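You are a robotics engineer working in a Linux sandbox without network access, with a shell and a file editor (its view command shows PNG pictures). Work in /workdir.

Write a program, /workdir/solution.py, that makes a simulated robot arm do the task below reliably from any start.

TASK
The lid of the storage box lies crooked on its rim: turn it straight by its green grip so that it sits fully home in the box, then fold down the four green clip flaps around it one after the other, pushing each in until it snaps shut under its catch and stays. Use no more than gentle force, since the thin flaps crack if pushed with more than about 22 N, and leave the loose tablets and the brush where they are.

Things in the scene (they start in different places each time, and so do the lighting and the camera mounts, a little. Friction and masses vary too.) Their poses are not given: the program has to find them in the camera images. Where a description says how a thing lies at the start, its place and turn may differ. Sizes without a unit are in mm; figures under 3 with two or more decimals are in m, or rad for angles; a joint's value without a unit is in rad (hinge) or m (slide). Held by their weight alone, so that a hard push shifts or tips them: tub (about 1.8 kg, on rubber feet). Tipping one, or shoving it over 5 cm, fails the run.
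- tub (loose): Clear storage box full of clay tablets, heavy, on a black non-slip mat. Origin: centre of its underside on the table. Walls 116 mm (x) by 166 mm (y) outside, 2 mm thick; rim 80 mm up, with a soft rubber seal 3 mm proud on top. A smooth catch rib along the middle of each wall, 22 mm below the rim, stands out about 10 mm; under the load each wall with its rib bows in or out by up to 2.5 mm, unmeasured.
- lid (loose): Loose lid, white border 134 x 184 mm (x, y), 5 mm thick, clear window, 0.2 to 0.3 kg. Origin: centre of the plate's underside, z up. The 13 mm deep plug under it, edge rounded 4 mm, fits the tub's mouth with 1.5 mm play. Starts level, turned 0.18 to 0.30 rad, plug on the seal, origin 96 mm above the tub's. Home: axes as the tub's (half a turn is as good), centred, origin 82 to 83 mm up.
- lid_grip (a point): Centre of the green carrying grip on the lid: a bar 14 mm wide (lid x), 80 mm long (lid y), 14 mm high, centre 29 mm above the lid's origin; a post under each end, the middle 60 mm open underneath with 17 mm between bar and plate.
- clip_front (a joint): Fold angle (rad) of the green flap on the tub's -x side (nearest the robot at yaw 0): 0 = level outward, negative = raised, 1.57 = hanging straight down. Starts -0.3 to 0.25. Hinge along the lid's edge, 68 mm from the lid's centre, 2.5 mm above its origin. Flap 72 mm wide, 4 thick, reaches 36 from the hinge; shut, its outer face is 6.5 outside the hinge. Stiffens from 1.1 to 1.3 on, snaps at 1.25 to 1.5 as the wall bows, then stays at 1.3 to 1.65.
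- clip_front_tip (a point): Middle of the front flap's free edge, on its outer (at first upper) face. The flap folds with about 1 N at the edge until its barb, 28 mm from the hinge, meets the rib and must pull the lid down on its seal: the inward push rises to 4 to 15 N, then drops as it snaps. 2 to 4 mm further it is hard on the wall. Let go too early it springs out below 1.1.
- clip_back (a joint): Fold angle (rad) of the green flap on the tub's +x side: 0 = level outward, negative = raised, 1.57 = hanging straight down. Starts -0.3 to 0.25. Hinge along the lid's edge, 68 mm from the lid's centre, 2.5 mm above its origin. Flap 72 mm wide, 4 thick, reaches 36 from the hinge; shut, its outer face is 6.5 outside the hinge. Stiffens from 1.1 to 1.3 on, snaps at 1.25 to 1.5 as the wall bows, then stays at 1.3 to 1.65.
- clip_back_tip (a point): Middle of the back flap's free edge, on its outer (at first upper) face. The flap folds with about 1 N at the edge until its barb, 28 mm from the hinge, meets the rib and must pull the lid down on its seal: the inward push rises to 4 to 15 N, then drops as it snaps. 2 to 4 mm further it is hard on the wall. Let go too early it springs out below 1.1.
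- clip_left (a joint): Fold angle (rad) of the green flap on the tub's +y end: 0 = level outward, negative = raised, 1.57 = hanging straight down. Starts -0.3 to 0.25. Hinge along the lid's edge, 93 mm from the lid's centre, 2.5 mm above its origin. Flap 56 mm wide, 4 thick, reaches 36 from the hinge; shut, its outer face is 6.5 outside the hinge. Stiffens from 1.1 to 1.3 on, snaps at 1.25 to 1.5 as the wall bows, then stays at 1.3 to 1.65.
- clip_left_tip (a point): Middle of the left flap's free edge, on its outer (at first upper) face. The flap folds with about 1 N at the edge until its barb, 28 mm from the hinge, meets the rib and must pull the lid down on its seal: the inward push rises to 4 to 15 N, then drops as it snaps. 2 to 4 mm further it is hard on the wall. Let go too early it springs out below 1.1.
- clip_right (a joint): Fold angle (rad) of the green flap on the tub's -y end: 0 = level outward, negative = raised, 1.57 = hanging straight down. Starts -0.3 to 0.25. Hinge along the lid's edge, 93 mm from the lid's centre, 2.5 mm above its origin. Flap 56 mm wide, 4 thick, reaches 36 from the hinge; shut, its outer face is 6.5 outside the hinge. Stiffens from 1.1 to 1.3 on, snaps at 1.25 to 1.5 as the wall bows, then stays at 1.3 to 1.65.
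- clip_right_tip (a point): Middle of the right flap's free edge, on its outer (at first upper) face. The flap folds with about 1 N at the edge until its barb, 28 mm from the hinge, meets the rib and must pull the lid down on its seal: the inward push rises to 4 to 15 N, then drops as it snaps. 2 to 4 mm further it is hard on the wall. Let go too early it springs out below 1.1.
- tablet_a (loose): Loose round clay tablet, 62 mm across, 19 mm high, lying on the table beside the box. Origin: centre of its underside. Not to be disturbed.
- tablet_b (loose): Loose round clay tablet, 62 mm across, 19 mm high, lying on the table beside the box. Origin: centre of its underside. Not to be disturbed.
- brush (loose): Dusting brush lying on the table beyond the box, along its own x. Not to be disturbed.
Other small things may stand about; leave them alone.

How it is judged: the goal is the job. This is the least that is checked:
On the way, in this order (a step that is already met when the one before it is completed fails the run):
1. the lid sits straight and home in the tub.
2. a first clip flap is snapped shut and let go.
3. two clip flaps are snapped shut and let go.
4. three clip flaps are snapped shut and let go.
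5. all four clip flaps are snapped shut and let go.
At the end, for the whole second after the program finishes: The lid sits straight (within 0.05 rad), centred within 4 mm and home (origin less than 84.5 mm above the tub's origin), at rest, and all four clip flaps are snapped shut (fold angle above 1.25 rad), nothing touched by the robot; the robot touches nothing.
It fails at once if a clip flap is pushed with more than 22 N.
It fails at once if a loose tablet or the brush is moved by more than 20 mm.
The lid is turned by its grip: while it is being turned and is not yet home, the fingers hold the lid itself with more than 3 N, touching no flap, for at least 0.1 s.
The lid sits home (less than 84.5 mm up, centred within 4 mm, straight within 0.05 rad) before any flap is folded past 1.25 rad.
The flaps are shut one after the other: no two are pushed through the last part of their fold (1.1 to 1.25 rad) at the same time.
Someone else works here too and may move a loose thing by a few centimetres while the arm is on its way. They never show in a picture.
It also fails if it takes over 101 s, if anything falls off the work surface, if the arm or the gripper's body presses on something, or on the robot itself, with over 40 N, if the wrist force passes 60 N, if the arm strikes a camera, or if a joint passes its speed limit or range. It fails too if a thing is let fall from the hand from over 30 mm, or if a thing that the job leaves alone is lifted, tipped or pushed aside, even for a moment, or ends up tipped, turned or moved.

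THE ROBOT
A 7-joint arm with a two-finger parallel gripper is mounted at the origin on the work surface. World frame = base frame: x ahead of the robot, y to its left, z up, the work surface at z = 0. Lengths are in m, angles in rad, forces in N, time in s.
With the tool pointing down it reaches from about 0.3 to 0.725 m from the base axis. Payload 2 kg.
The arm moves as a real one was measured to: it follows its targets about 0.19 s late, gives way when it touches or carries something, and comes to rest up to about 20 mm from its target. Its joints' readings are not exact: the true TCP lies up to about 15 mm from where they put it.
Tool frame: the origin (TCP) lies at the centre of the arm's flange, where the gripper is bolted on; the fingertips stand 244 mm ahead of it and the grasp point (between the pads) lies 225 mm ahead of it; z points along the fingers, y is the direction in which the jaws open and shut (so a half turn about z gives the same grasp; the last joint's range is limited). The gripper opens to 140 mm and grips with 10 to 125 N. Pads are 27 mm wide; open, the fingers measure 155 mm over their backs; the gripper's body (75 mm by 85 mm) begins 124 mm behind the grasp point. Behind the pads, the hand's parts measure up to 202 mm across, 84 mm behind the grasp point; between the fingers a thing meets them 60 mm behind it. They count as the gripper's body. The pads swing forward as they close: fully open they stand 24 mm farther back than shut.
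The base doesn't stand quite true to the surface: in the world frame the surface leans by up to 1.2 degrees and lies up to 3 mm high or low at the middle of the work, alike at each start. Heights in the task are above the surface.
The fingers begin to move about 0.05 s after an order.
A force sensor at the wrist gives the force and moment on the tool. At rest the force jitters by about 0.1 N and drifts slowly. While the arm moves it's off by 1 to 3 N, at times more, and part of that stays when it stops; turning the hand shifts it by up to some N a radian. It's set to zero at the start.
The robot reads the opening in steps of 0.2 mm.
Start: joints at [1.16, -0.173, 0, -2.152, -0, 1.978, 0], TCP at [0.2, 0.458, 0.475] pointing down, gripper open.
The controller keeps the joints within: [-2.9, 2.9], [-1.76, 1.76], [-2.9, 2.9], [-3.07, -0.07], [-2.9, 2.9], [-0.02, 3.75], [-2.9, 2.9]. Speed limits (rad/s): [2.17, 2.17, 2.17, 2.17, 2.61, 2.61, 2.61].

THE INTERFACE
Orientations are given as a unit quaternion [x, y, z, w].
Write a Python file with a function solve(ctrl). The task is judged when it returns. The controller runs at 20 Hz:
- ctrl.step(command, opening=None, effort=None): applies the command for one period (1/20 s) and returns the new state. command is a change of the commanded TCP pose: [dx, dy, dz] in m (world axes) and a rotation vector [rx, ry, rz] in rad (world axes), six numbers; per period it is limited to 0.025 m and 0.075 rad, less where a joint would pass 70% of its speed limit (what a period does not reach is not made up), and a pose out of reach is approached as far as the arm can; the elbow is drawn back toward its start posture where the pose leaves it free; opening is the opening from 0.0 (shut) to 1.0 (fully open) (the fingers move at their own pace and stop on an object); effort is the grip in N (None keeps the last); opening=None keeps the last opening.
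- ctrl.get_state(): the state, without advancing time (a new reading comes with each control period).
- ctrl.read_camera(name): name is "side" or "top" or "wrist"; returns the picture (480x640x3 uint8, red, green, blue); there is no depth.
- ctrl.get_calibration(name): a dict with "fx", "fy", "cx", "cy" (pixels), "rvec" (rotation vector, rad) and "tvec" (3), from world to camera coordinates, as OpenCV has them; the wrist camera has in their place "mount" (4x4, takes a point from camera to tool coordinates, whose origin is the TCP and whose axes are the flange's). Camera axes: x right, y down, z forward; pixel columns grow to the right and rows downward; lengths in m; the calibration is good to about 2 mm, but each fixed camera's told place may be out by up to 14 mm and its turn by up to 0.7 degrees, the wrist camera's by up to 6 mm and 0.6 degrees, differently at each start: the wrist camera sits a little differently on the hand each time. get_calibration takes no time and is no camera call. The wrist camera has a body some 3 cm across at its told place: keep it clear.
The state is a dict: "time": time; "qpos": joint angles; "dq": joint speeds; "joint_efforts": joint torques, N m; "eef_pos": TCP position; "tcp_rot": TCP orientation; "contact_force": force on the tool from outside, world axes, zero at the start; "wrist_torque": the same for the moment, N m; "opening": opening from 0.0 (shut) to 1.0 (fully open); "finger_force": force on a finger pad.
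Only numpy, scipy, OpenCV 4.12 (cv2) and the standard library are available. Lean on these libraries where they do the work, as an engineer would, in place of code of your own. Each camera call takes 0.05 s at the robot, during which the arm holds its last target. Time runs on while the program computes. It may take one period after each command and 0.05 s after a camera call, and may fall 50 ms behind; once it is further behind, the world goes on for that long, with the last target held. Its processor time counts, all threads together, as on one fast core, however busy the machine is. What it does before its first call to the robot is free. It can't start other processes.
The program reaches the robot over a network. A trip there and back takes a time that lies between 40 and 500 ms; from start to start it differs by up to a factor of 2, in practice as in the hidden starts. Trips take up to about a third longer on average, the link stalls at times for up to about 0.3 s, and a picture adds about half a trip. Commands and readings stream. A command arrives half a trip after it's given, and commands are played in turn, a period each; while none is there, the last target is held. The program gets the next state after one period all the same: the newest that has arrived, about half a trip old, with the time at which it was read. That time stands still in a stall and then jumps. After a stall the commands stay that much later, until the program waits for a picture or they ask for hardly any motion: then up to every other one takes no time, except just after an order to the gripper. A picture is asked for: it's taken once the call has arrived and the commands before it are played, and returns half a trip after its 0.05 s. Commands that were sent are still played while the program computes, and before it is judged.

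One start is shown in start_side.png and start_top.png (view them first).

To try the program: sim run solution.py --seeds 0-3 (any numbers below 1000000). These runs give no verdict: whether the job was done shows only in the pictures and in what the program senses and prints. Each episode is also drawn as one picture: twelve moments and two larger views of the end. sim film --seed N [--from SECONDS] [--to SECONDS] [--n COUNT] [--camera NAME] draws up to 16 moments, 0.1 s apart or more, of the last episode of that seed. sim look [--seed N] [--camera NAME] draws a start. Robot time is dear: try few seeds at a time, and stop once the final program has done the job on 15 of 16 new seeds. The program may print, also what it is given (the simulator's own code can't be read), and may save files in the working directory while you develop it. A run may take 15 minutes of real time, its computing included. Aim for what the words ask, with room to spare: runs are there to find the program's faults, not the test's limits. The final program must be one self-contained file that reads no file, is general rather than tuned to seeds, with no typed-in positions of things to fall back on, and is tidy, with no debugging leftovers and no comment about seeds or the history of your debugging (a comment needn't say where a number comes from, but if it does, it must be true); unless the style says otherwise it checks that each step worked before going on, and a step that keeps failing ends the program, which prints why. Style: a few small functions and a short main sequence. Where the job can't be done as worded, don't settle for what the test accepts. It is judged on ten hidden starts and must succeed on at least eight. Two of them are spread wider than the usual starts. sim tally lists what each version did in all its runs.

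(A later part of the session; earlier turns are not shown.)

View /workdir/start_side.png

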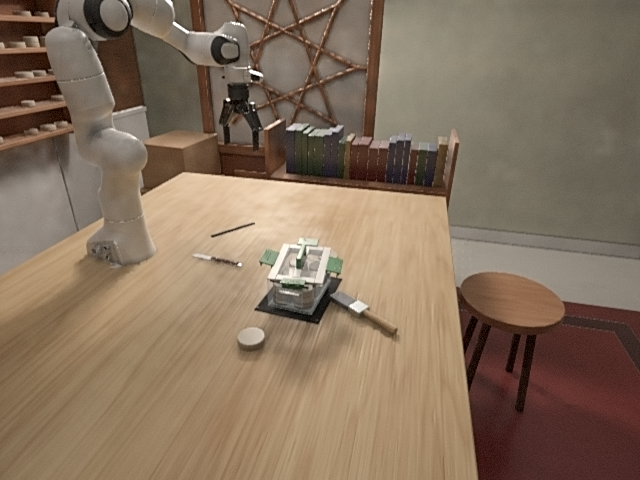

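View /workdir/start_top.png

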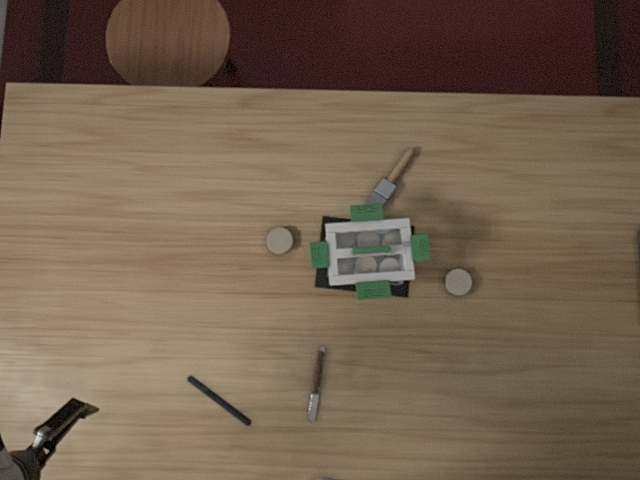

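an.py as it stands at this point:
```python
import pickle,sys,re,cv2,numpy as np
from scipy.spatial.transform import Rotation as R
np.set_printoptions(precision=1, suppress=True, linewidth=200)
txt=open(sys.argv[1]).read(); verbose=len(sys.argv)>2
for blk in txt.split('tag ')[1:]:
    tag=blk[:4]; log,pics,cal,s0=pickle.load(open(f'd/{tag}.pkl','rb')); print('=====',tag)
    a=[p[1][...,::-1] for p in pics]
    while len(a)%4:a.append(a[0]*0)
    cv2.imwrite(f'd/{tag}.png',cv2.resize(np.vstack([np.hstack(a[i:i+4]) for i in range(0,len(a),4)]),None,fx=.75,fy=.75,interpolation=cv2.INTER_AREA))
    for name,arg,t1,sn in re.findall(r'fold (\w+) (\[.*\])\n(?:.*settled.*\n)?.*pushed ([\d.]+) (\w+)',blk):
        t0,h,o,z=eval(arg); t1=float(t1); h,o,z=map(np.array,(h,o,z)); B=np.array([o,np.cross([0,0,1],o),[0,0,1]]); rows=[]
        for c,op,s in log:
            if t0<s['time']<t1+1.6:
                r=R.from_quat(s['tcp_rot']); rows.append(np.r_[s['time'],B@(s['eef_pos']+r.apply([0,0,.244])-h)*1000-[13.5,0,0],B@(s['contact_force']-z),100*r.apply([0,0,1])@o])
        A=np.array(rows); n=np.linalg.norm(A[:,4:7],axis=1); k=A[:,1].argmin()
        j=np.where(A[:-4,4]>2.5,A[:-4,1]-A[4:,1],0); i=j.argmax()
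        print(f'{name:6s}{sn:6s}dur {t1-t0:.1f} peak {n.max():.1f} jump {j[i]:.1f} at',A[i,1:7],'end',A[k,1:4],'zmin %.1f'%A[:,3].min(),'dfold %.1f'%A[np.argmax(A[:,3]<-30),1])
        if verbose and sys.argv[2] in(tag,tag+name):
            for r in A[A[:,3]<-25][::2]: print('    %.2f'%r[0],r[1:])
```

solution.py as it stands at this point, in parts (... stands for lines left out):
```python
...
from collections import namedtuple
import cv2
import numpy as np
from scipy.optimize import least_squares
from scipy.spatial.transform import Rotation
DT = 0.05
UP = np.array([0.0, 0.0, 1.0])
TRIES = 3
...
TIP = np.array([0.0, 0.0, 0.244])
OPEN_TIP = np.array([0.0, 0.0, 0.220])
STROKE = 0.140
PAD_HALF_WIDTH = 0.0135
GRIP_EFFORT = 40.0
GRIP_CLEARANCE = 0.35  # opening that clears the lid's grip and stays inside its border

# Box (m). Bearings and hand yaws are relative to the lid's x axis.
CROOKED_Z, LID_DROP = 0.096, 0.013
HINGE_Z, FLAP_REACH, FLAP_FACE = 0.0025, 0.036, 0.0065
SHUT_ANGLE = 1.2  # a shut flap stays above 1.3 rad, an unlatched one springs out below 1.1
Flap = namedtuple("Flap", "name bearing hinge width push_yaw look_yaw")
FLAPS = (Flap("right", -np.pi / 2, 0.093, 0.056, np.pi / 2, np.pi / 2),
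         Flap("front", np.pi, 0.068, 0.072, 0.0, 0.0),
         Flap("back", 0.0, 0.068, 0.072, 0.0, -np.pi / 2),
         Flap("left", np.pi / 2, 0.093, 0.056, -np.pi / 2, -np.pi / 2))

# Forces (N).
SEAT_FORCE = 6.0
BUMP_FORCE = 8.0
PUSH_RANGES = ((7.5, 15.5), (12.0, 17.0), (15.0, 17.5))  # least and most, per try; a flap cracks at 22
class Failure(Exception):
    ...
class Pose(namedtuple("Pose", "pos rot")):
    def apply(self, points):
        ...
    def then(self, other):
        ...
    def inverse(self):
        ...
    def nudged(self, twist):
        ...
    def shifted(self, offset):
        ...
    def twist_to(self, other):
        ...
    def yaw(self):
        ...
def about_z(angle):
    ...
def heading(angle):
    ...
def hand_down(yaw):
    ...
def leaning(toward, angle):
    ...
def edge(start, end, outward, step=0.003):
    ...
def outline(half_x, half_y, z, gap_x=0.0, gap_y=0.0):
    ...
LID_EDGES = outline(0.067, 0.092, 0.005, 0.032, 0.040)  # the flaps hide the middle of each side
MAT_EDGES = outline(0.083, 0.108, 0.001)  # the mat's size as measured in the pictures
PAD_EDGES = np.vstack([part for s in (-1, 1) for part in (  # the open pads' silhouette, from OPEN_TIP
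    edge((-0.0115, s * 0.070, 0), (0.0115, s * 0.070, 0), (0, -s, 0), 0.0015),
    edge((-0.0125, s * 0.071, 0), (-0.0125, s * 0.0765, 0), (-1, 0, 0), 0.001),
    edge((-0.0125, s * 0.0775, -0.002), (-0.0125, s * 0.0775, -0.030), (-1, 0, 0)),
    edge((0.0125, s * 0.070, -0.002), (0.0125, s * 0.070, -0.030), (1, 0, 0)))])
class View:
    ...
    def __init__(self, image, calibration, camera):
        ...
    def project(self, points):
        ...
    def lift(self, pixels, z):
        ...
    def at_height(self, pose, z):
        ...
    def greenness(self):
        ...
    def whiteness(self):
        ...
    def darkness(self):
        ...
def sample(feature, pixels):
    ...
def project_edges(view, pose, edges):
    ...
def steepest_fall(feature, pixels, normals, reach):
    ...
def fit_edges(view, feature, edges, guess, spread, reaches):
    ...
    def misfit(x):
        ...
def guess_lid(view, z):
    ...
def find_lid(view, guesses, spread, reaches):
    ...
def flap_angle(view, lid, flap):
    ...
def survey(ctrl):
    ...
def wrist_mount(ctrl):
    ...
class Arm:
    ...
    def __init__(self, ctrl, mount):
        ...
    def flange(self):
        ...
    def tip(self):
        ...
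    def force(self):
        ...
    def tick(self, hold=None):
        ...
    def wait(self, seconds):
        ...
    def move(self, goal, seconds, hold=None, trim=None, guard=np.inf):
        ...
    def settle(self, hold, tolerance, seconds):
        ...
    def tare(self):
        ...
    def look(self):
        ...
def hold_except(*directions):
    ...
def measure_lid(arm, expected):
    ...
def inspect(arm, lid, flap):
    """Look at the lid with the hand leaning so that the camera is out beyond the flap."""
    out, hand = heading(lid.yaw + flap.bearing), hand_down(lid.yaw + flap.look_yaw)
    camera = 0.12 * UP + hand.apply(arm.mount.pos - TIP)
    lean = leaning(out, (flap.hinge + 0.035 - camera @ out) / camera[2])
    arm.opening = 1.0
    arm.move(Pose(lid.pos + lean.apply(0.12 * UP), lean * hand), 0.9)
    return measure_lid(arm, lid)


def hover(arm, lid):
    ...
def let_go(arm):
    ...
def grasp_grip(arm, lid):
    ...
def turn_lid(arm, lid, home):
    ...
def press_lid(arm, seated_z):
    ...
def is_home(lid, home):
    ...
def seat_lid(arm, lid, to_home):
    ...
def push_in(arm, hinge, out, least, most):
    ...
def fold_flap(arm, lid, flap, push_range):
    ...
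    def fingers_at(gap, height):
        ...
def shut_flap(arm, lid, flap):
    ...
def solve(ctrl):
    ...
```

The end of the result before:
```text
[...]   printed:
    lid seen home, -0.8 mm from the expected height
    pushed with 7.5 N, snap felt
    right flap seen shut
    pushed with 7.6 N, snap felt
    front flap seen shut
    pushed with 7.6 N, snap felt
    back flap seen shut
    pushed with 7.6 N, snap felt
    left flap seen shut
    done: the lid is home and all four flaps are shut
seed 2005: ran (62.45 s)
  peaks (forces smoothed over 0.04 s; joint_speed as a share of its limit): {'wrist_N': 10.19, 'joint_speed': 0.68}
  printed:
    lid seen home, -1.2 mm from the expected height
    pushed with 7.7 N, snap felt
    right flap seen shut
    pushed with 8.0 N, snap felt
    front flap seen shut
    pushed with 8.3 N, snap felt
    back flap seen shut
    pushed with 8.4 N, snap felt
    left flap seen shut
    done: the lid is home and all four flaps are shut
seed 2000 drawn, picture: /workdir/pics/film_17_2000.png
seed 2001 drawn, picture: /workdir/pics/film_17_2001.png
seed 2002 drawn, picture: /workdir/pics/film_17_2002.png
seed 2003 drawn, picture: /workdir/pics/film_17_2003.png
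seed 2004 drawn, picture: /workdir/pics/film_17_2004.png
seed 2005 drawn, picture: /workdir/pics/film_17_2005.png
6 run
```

```bash
cd /workdir; python3 -c "
import pickle,numpy as np,cv2
lim=np.array([2.17]*4+[2.61]*3)
for t in ('f2f8','465a','4ab7','266e','9f34'):
    log=pickle.load(open(f'd/{t}.pkl','rb'))[0]; v=np.array([abs(l[2]['dq'])/lim for l in log]); T=np.array([l[2]['time'] for l in log])
    q=np.array([l[2]['qpos'] for l in log])
    print(t,[(round(float(T[v[:,j].argmax()]),1),round(float(v[:,j].max()),2)) for j in range(7)],'q7',q[:,6].min().round(2),q[:,6].max().round(2),'q4',q[:,3].max().round(2), 'maxstep',max(np.linalg.norm(l[0][:3]) for l in log).round(4))
a=[cv2.imread(f'pics/film_17_{s}.png')[675:,:600] for s in range(2000,2006)]
cv2.imwrite('m.png',np.vstack([np.hstack(a[:3]),np.hstack(a[3:])]))
"
```

View /workdir/m.png

```text
f2f8 [(3.1, 0.23), (51.2, 0.38), (2.1, 0.19), (51.6, 0.64), (2.7, 0.16), (51.1, 0.39), (30.6, 0.54)] q7 -2.02 1.91 q4 -0.52 maxstep 0.0174
465a [(2.8, 0.22), (50.8, 0.35), (1.9, 0.21), (51.0, 0.62), (2.7, 0.14), (50.7, 0.36), (2.4, 0.53)] q7 -2.32 1.59 q4 -0.91 maxstep 0.0177
4ab7 [(2.6, 0.21), (38.8, 0.34), (1.9, 0.21), (50.1, 0.59), (2.4, 0.13), (49.9, 0.36), (2.1, 0.56)] q7 -2.09 1.75 q4 -0.83 maxstep 0.0179
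266e [(2.3, 0.16), (44.1, 0.3), (2.3, 0.2), (54.9, 0.35), (3.1, 0.13), (54.9, 0.29), (34.0, 0.59)] q7 -1.56 2.23 q4 -1.02 maxstep 0.0174
9f34 [(2.6, 0.2), (3.7, 0.35), (2.8, 0.23), (50.1, 0.48), (3.7, 0.23), (50.1, 0.3), (47.8, 0.48)] q7 -2.47 1.41 q4 -1.6 maxstep 0.0175
```

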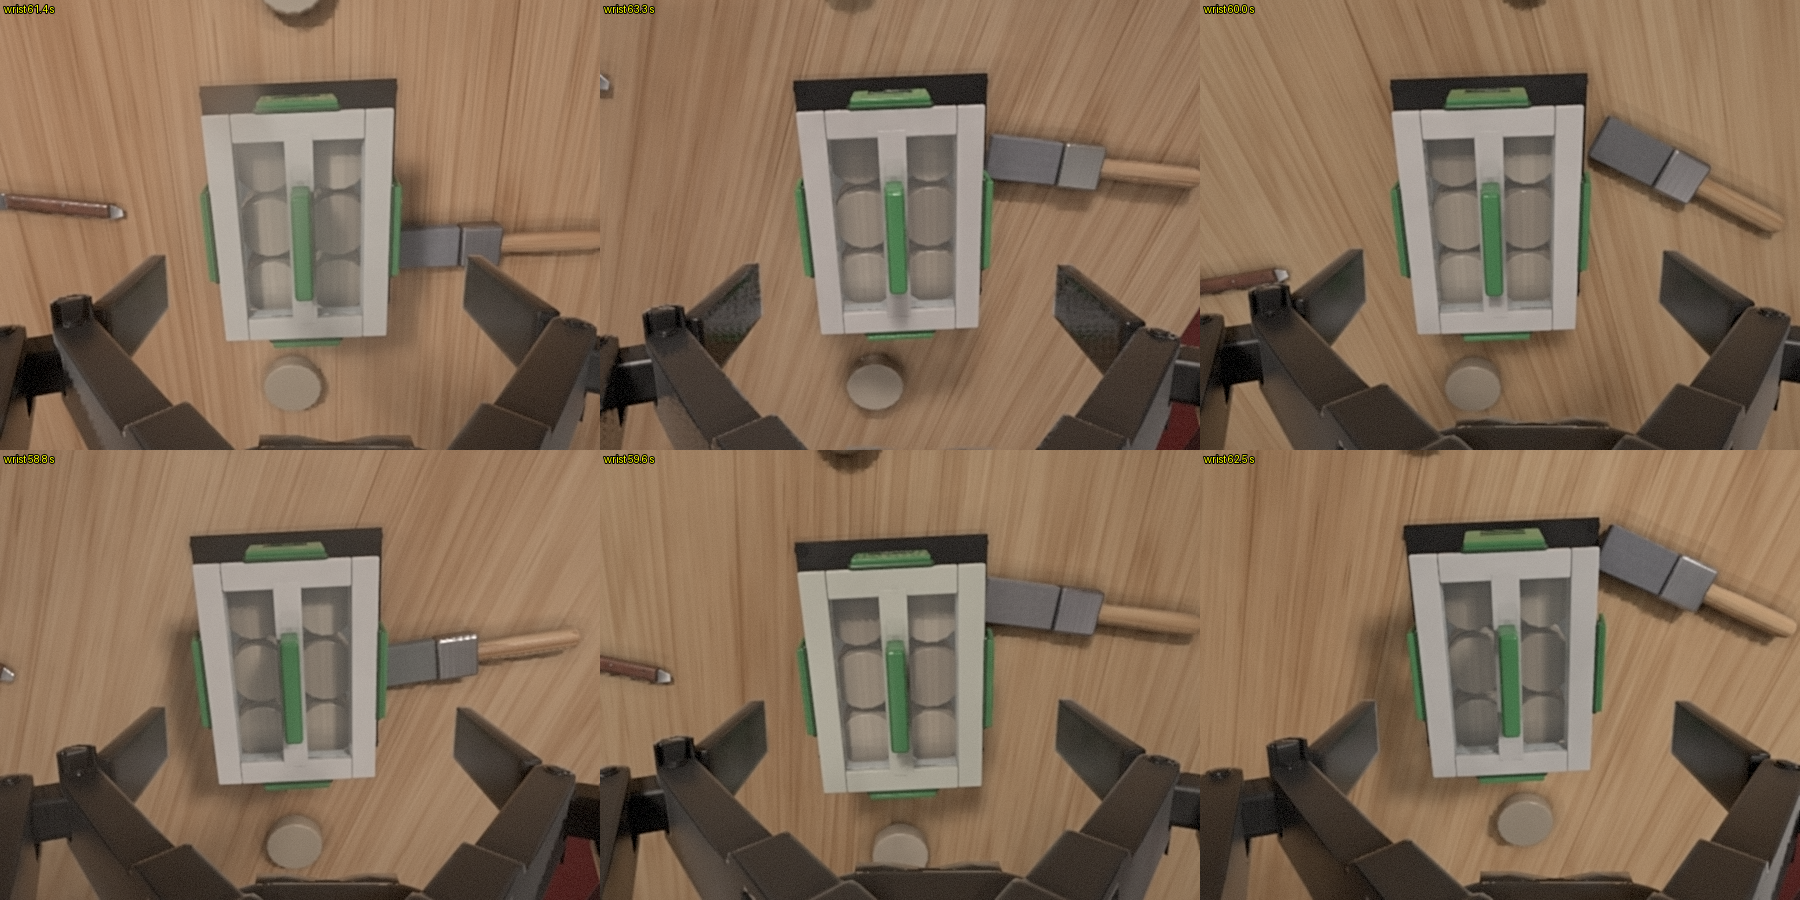

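```bash
cd /workdir; python3 - <<'E'
s=open('solution.py').read()
def rep(a,b):
    global s
    assert s.count(a)==1,a
    s=s.replace(a,b)
i=s.index('Flap = namedtuple'); j=s.index('\n# Forces')
s=s[:i]+'''# A flap is inspected with the camera `look_out` beyond its hinge; less for the back one, to stay in reach.
Flap = namedtuple("Flap", "name bearing hinge width push_yaw look_yaw look_out")
FLAPS = (Flap("right", -np.pi / 2, 0.093, 0.056, np.pi / 2, np.pi / 2, 0.035),
         Flap("front", np.pi, 0.068, 0.072, 0.0, 0.0, 0.035),
         Flap("back", 0.0, 0.068, 0.072, 0.0, -np.pi / 2, -0.025),
         Flap("left", np.pi / 2, 0.093, 0.056, -np.pi / 2, -np.pi / 2, 0.035))
'''+s[j:]
rep("flap.hinge + 0.035 - camera","flap.hinge + flap.look_out - camera")
rep("so that the camera is out beyond the flap.","so that the camera sees the flap's free edge.")
rep("lean * hand), 0.9)","lean * hand), 1.1)")
open('solution.py','w').write(s)
E
cat > inj.txt <<'E'

_push=push_in; _n=[0]
def push_in(arm,hinge,out,least,most):
    _n[0]+=1
    _push(arm,hinge,out,least,3.0 if _n[0] in (1,4) else most)
_fa=flap_angle
def flap_angle(v,l,f):
    a=_fa(v,l,f); print('angle',round(a,2)); return a
E
cat solution.py inj.txt harness.txt > dev.py; sim run dev.py --seeds 101 | tee r.txt; python3 an.py r.txt;  python3 -c "
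import pickle,numpy as np
log=pickle.load(open('d/f2f8.pkl','rb'))[0]
print([(round(l[2]['time']),round(float(l[2]['qpos'][3]),2)) for l in log[::30]])"
```

View /workdir/d/f2f8.png

```text
seed 101: ran (82.91 s, 0.11 s of it while the program computed)
  peaks (forces smoothed over 0.04 s; joint_speed as a share of its limit): {'wrist_N': 12.97, 'joint_speed': 0.55}
  printed:
    tag f2f8
    lid seen home, -0.5 mm from the expected height
    pushed with 2.9 N, no snap felt
    angle -0.28
    right flap seen open
    pushed with 12.1 N, snap felt
    angle 1.34
    right flap seen shut
    pushed with 7.6 N, snap felt
    angle 1.68
    front flap seen shut
    pushed with 3.1 N, no snap felt
    angle 0.72
    back flap seen open
    pushed with 12.1 N, snap felt
    angle 1.5
    back flap seen shut
    pushed with 7.8 N, snap felt
    angle 1.66
    left flap seen shut
    done: the lid is home and all four flaps are shut
seed 101 drawn, picture: /workdir/pics/film_18_101.png
1 run
===== f2f8
[(1, -2.15), (2, -2.27), (4, -1.72), (5, -1.81), (7, -1.81), (9, -1.89), (10, -1.87), (12, -1.86), (13, -1.86), (15, -1.86), (16, -1.86), (18, -1.86), (19, -1.74), (21, -1.8), (22, -1.82), (24, -1.87), (25, -1.88), (27, -1.78), (29, -1.77), (30, -1.8), (32, -1.87), (33, -1.88), (35, -1.89), (36, -1.89), (38, -1.79), (39, -1.76), (41, -2.28), (42, -2.32), (44, -2.38), (45, -2.36), (47, -2.38), (48, -2.17), (50, -1.67), (51, -1.17), (53, -1.23), (54, -1.3), (56, -1.18), (57, -1.13), (59, -1.32), (61, -1.21), (62, -1.16), (64, -1.26), (65, -1.34), (67, -1.37), (68, -1.37), (70, -1.02), (71, -1.31), (73, -1.7), (75, -1.76), (76, -1.81), (78, -1.82), (79, -1.81), (81, -1.7)]
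```

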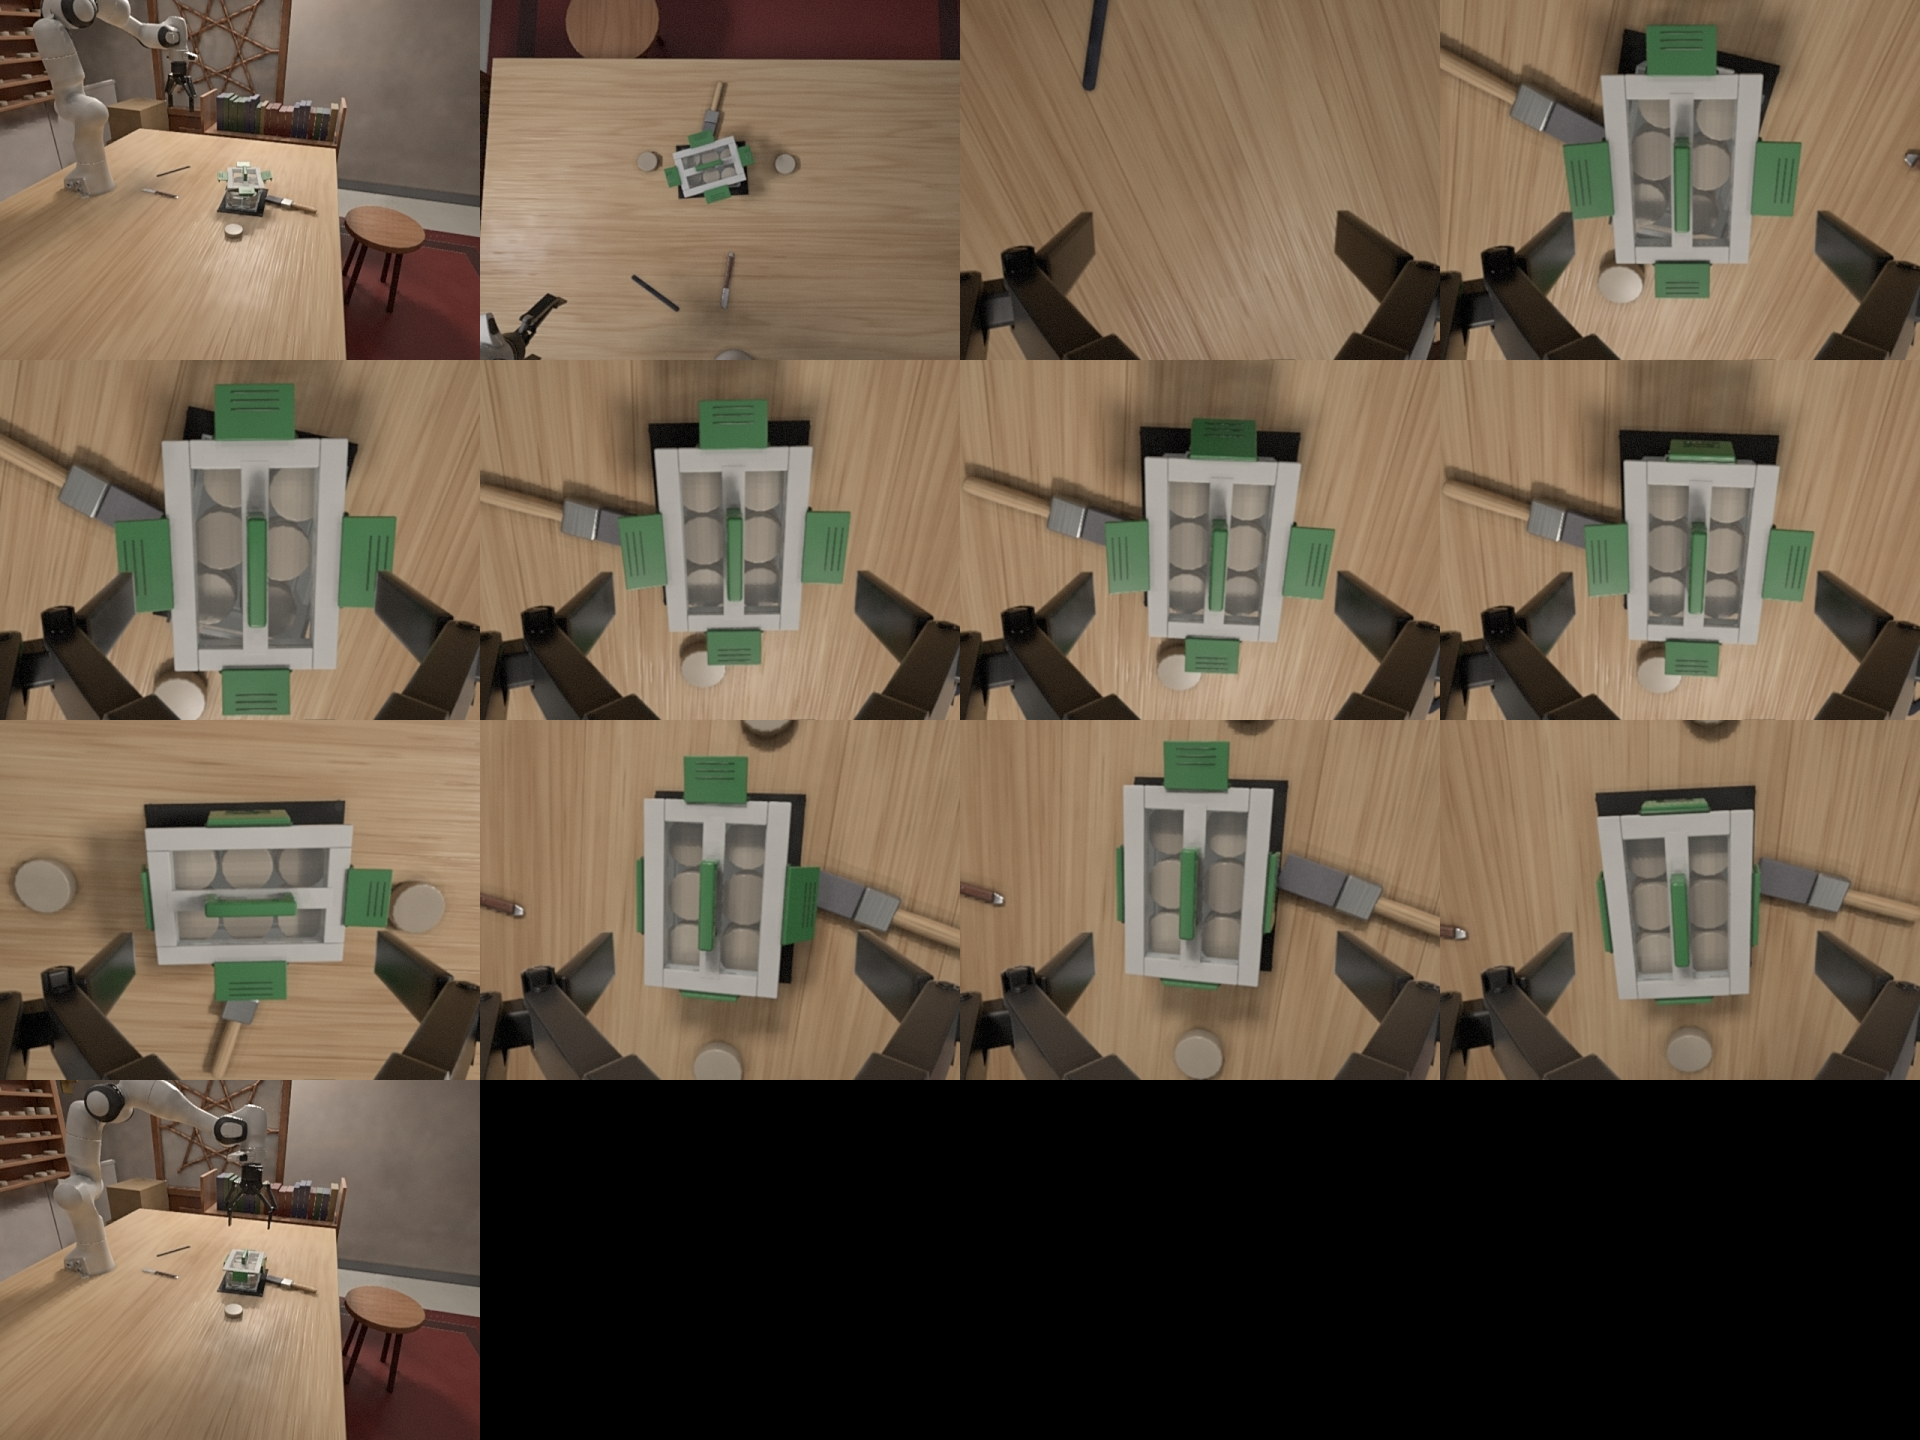

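```bash
cd /workdir; sim run solution.py --seeds 3000-3007 > f1.txt; grep -v "seen shut\|drawn" f1.txt | sed 's/.*{/   {/' | paste -sd' ' | sed 's/seed /\nseed /g; s/  */ /g; s/pushed with//g'
```

```text

seed 3000: ran (57.4 s, 0.05 s of it while the program computed) {'wrist_N': 9.77, 'joint_speed': 0.57} printed: lid seen home, +0.2 mm from the expected height  7.5 N, snap felt  7.5 N, snap felt  7.9 N, snap felt  7.8 N, snap felt done: the lid is home and all four flaps are shut 
seed 3001: ran (62.16 s) {'wrist_N': 10.3, 'joint_speed': 0.55} printed: lid seen home, -0.1 mm from the expected height  7.5 N, snap felt  7.6 N, snap felt  7.6 N, snap felt  7.7 N, snap felt done: the lid is home and all four flaps are shut 
seed 3002: ran (62.6 s) {'wrist_N': 11.06, 'joint_speed': 0.53} printed: lid seen home, +0.2 mm from the expected height  7.9 N, snap felt  7.6 N, snap felt  7.6 N, snap felt  7.8 N, snap felt done: the lid is home and all four flaps are shut 
seed 3003: ran (60.34 s) {'wrist_N': 12.27, 'joint_speed': 0.53} printed: lid seen home, -0.0 mm from the expected height  7.7 N, snap felt  7.6 N, snap felt  7.6 N, snap felt  7.8 N, snap felt done: the lid is home and all four flaps are shut 
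seed 3004: ran (56.49 s) {'wrist_N': 10.24, 'joint_speed': 0.58} printed: lid seen home, +0.1 mm from the expected height  8.7 N, snap felt  7.6 N, snap felt  8.5 N, snap felt  9.9 N, snap felt done: the lid is home and all four flaps are shut 
seed 3005: ran (58.45 s) {'wrist_N': 11.38, 'joint_speed': 0.54} printed: lid seen home, -0.1 mm from the expected height  10.0 N, snap felt  7.5 N, snap felt  8.0 N, snap felt  7.7 N, snap felt done: the lid is home and all four flaps are shut 
seed 3006: ran (60.53 s) {'wrist_N': 10.18, 'joint_speed': 0.55} printed: lid seen home, -0.4 mm from the expected height  7.7 N, snap felt  7.6 N, snap felt  7.6 N, snap felt  7.7 N, snap felt done: the lid is home and all four flaps are shut 
seed 3007: ran (59.08 s) {'wrist_N': 10.89, 'joint_speed': 0.57} printed: lid seen home, -0.4 mm from the expected height  9.5 N, snap felt  7.6 N, snap felt  7.7 N, snap felt  7.6 N, snap felt done: the lid is home and all four flaps are shut 8 run
```

```bash
cd /workdir; sim run solution.py --seeds 3008-3015 > f2.txt; grep -v "seen shut\|drawn" f2.txt | sed 's/.*{/   {/' | paste -sd' ' | sed 's/seed /\nseed /g; s/  */ /g; s/pushed with//g'; echo; python3 -c "
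import cv2,numpy as np,glob
F=[cv2.imread(glob.glob(f'pics/film_*_{s}.png')[-1]) for s in range(3000,3016)]
a=[f[700:1100,80:560] for f in F]
cv2.imwrite('m.png',np.vstack([np.hstack(a[i:i+4]) for i in range(0,16,4)]))
a=[cv2.resize(cv2.addWeighted(f[0:225,0:300],.5,f[450:675,900:1200],.5,0)[85:185,85:225],None,fx=3.4,fy=3.4,interpolation=cv2.INTER_CUBIC) for f in F]
cv2.imwrite('m2.png',np.vstack([np.hstack(a[i:i+4]) for i in range(0,16,4)]))
"; sim tally
```

View /workdir/m.png

View /workdir/m2.png

```text

seed 3008: ran (57.69 s, 0.07 s of it while the program computed) {'wrist_N': 11.9, 'joint_speed': 0.54} printed: lid seen home, -0.0 mm from the expected height  8.7 N, snap felt  7.8 N, snap felt  8.1 N, snap felt  8.4 N, snap felt done: the lid is home and all four flaps are shut 
seed 3009: ran (60.17 s, 0.06 s of it while the program computed) {'wrist_N': 10.74, 'joint_speed': 0.57} printed: lid seen home, +0.2 mm from the expected height  10.6 N, snap felt  7.7 N, snap felt  8.6 N, snap felt  7.6 N, snap felt done: the lid is home and all four flaps are shut 
seed 3010: ran (59.85 s, 0.12 s of it while the program computed) {'wrist_N': 11.06, 'joint_speed': 0.59} printed: lid seen home, +0.3 mm from the expected height  9.5 N, snap felt  7.8 N, snap felt  7.8 N, snap felt  8.5 N, snap felt done: the lid is home and all four flaps are shut 
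seed 3011: ran (59.8 s, 0.05 s of it while the program computed) {'wrist_N': 10.47, 'joint_speed': 0.55} printed: lid seen home, -1.0 mm from the expected height  7.7 N, snap felt  7.7 N, snap felt  7.8 N, snap felt  7.5 N, snap felt done: the lid is home and all four flaps are shut 
seed 3012: ran (60.15 s, 0.07 s of it while the program computed) {'wrist_N': 11.27, 'joint_speed': 0.51} printed: lid seen home, -1.0 mm from the expected height  8.0 N, snap felt  7.8 N, snap felt  7.7 N, snap felt  7.7 N, snap felt done: the lid is home and all four flaps are shut 
seed 3013: ran (61.61 s, 0.05 s of it while the program computed) {'wrist_N': 10.04, 'joint_speed': 0.55} printed: lid seen home, -0.6 mm from the expected height  7.7 N, snap felt  7.6 N, snap felt  7.6 N, snap felt  7.7 N, snap felt done: the lid is home and all four flaps are shut 
seed 3014: ran (61.62 s) {'wrist_N': 11.08, 'joint_speed': 0.48} printed: lid seen home, -1.1 mm from the expected height  7.8 N, snap felt  7.6 N, snap felt  7.6 N, snap felt  7.7 N, snap felt done: the lid is home and all four flaps are shut 
seed 3015: ran (61.47 s) {'wrist_N': 10.19, 'joint_speed': 0.55} printed: lid seen home, -0.2 mm from the expected height  7.8 N, snap felt  7.6 N, snap felt  7.8 N, snap felt  7.7 N, snap felt done: the lid is home and all four flaps are shut 8 run

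version 1, e1.py: 1 runs, on seeds 1; peak wrist force 1 N, highest fall 0 mm, largest shift of a thing to be left alone 0 mm
version 2, dev.py: 1 runs, on seeds 1; peak wrist force 18 N, highest fall 0 mm, largest shift of a thing to be left alone 0 mm
version 3, dev.py: 3 runs, on seeds 0,2-3; peak wrist force 12 N, highest fall 0 mm, largest shift of a thing to be left alone 0 mm
version 4, dev.py: 4 runs, on seeds 0,116,120,126; peak wrist force 12 N, highest fall 0 mm, largest shift of a thing to be left alone 0 mm
version 5, dev.py: 2 runs, on seeds 100-101; peak wrist force 11 N, highest fall 0 mm, largest shift of a thing to be left alone 0 mm
version 6, solution.py: 6 runs, on seeds 2000-2005; peak wrist force 17 N, highest fall 0 mm, largest shift of a thing to be left alone 0 mm
version 7, dev.py: 1 runs, on seeds 101; peak wrist force 13 N, highest fall 0 mm, largest shift of a thing to be left alone 0 mm
version 8, solution.py as it stands: 16 runs, on seeds 3000-3015; peak wrist force 12 N, highest fall 0 mm, largest shift of a thing to be left alone 0 mm
```

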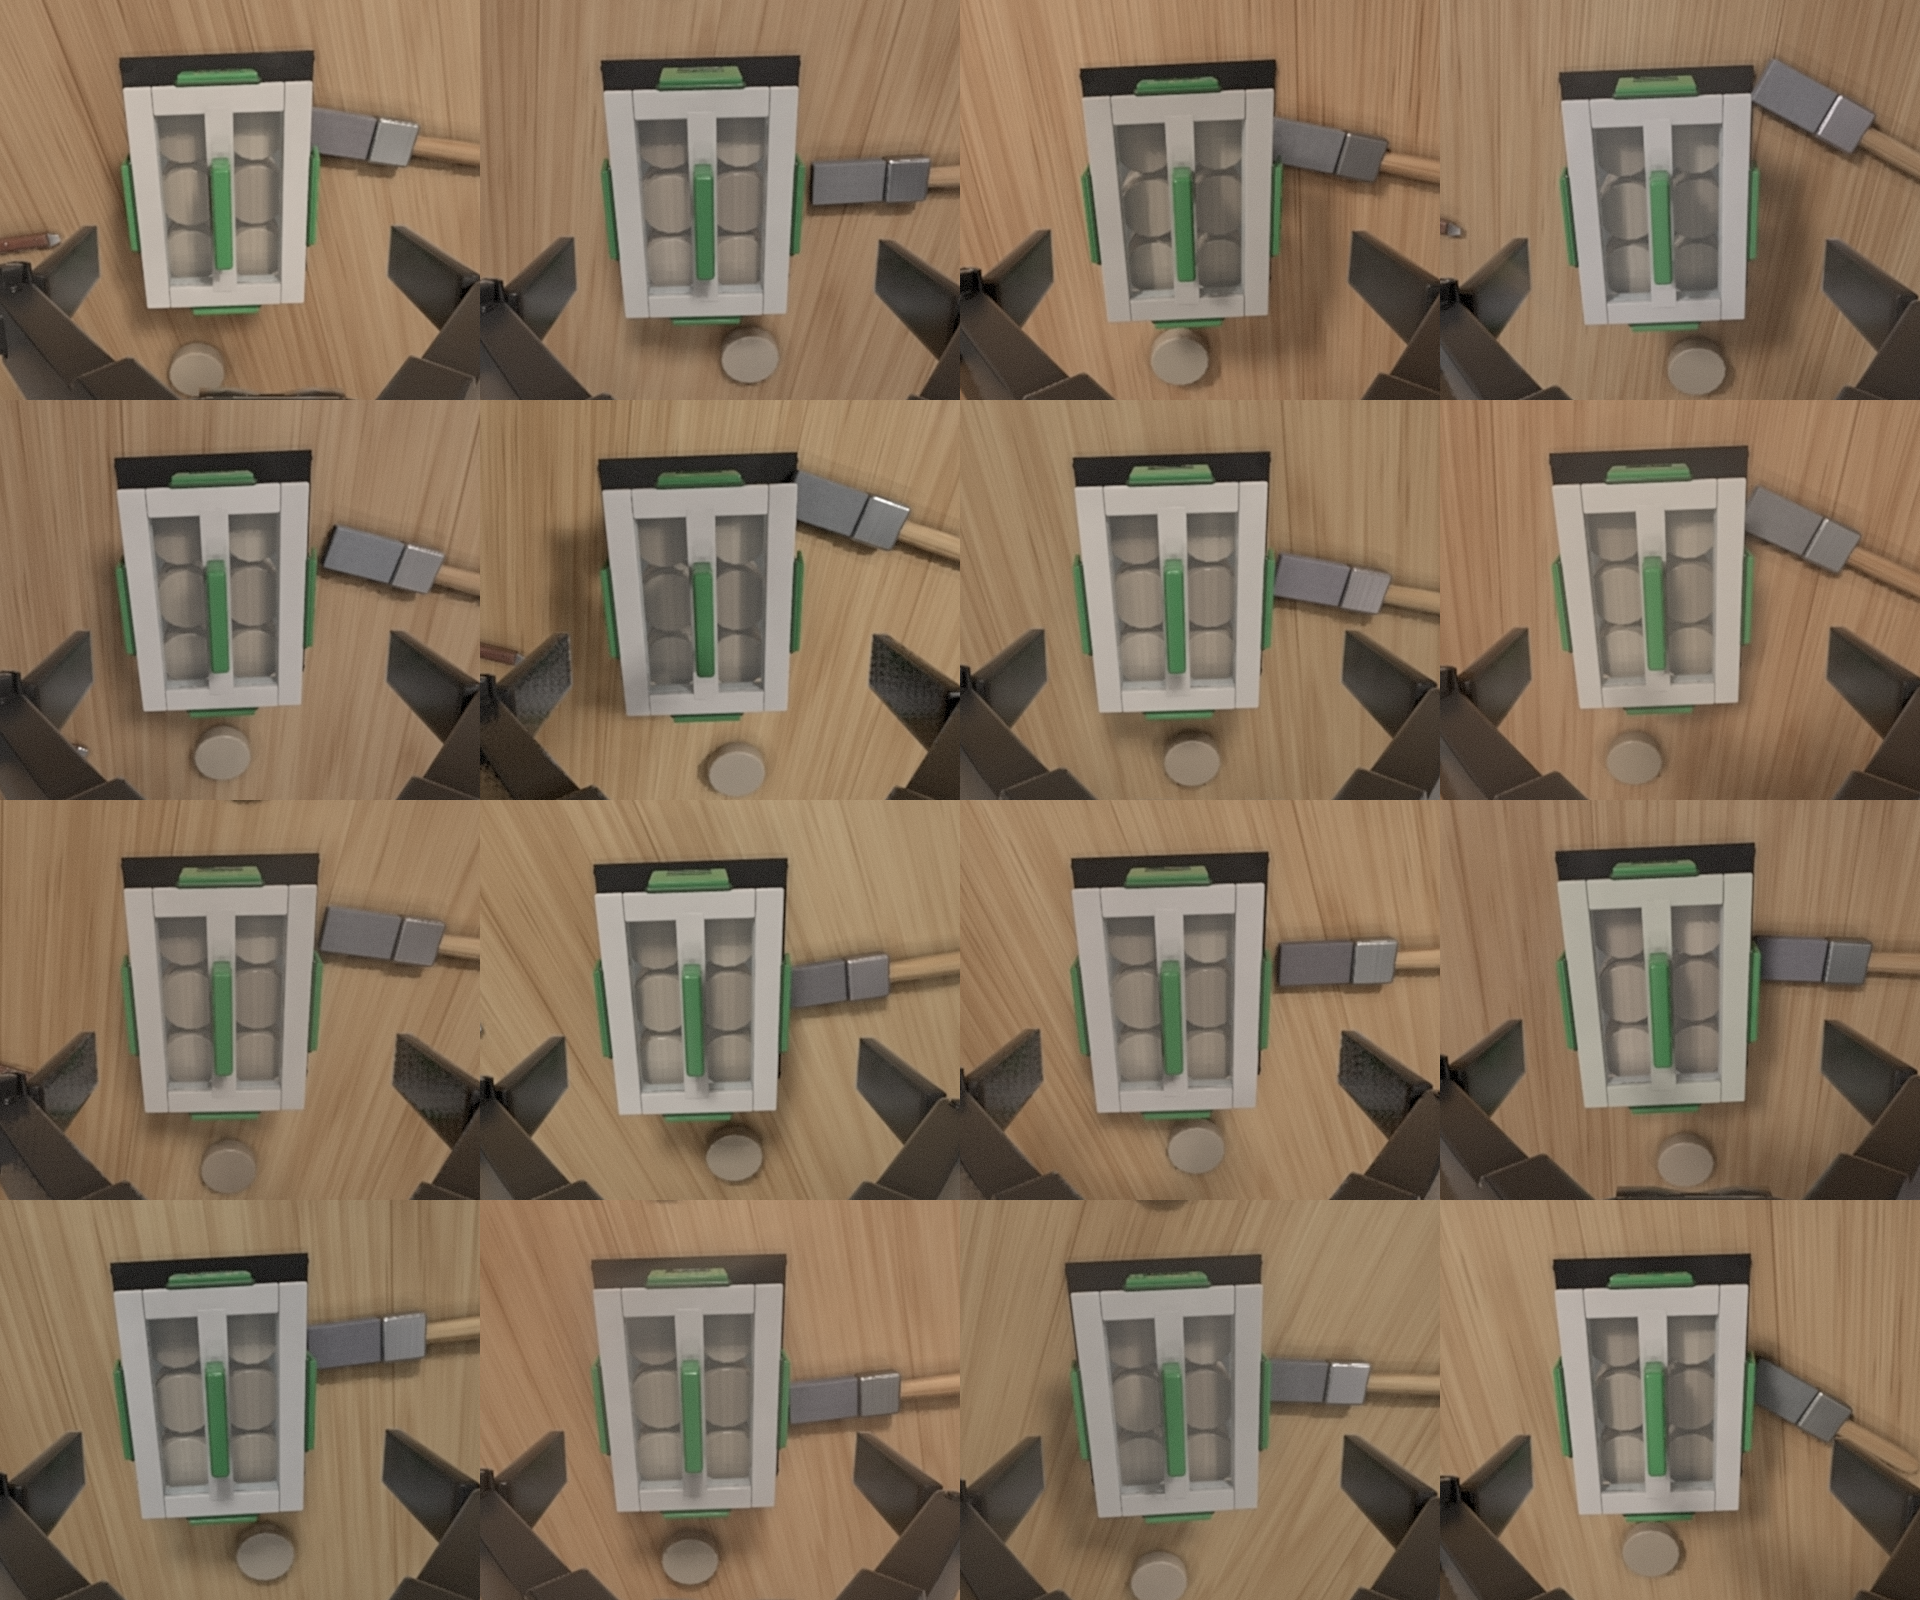

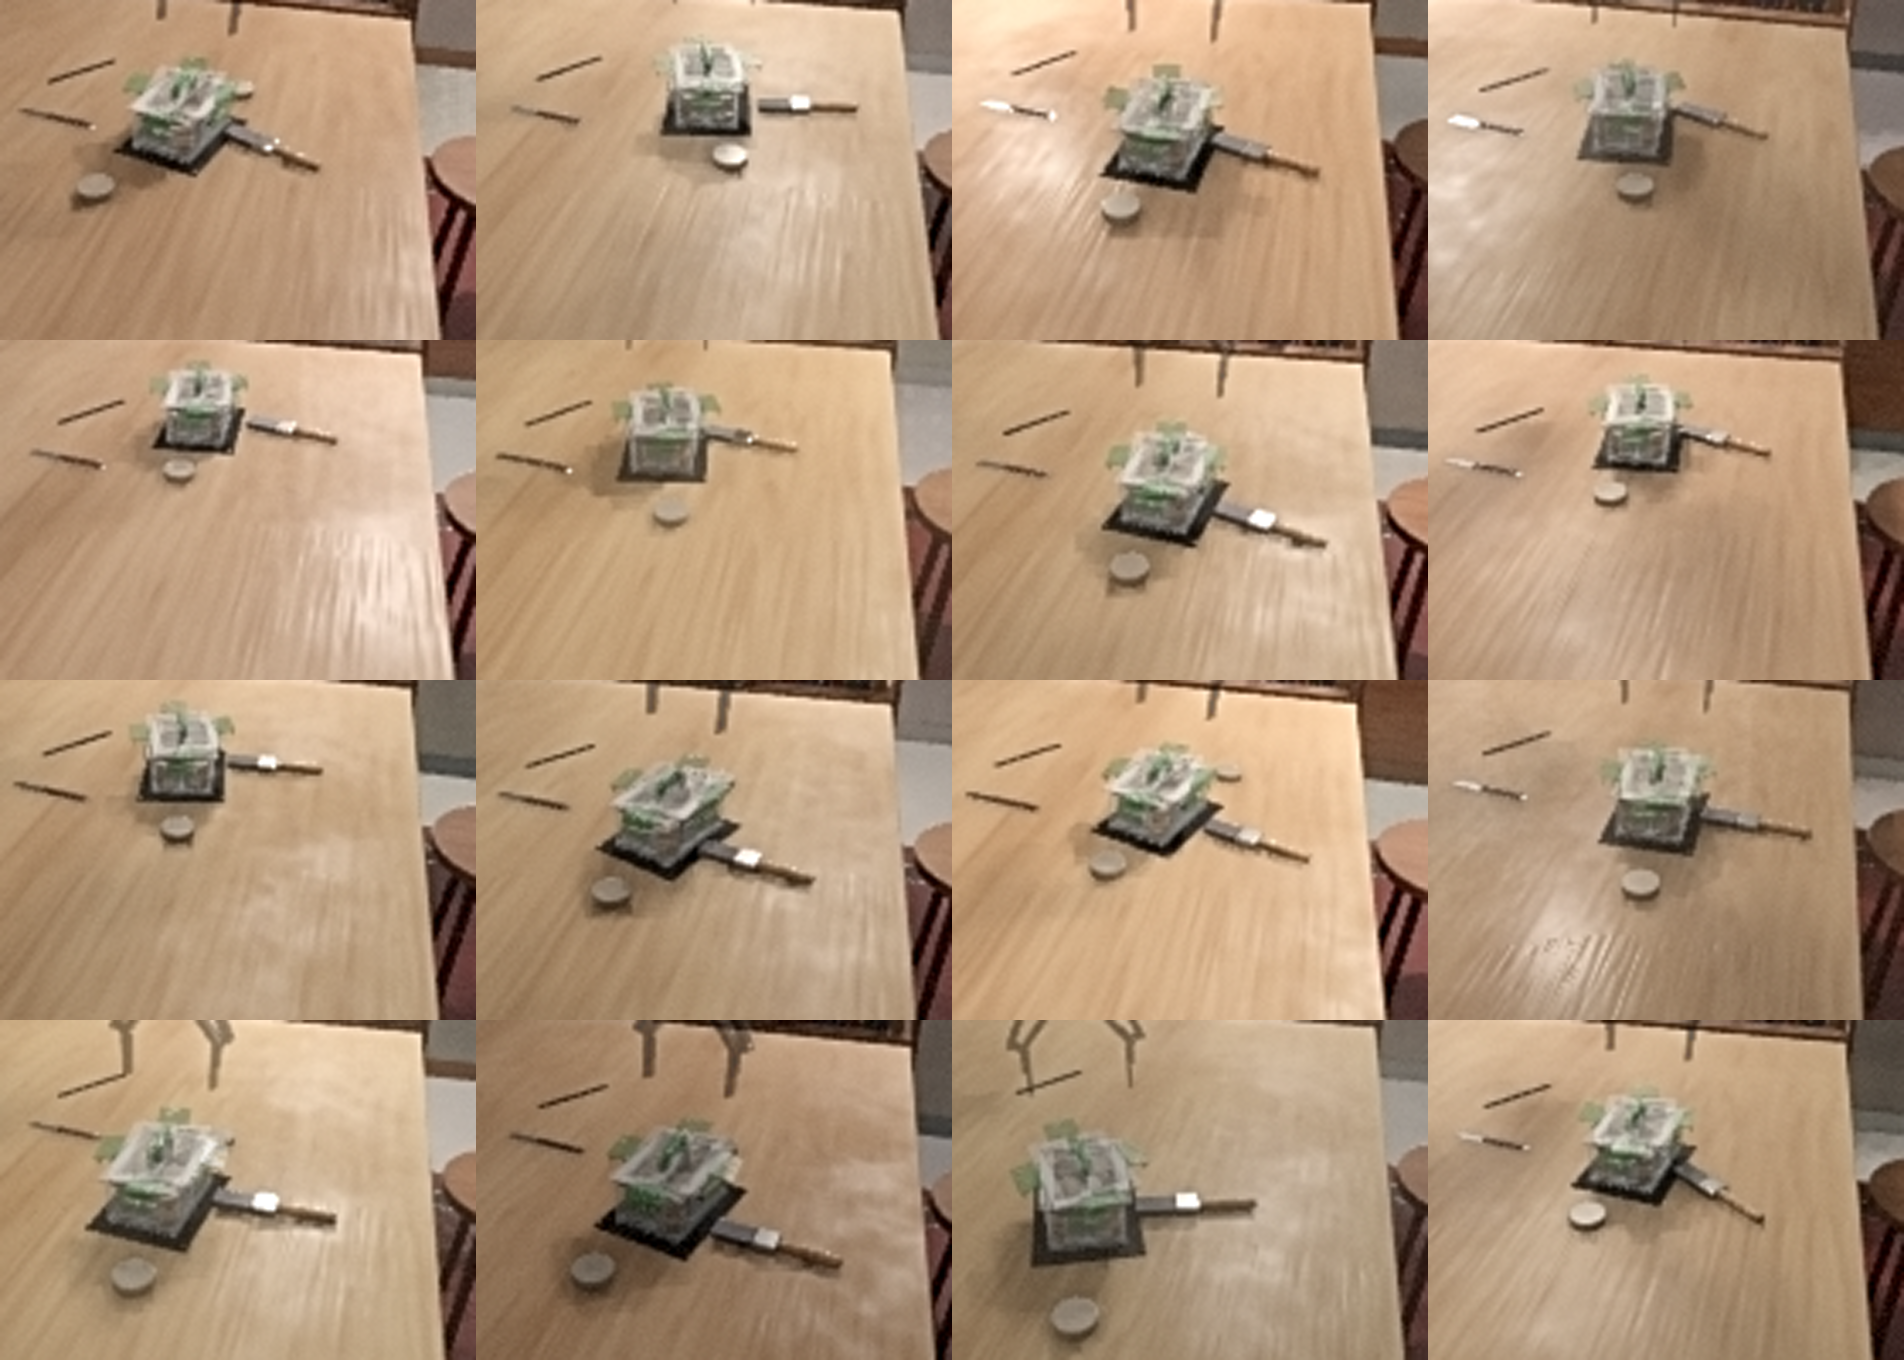

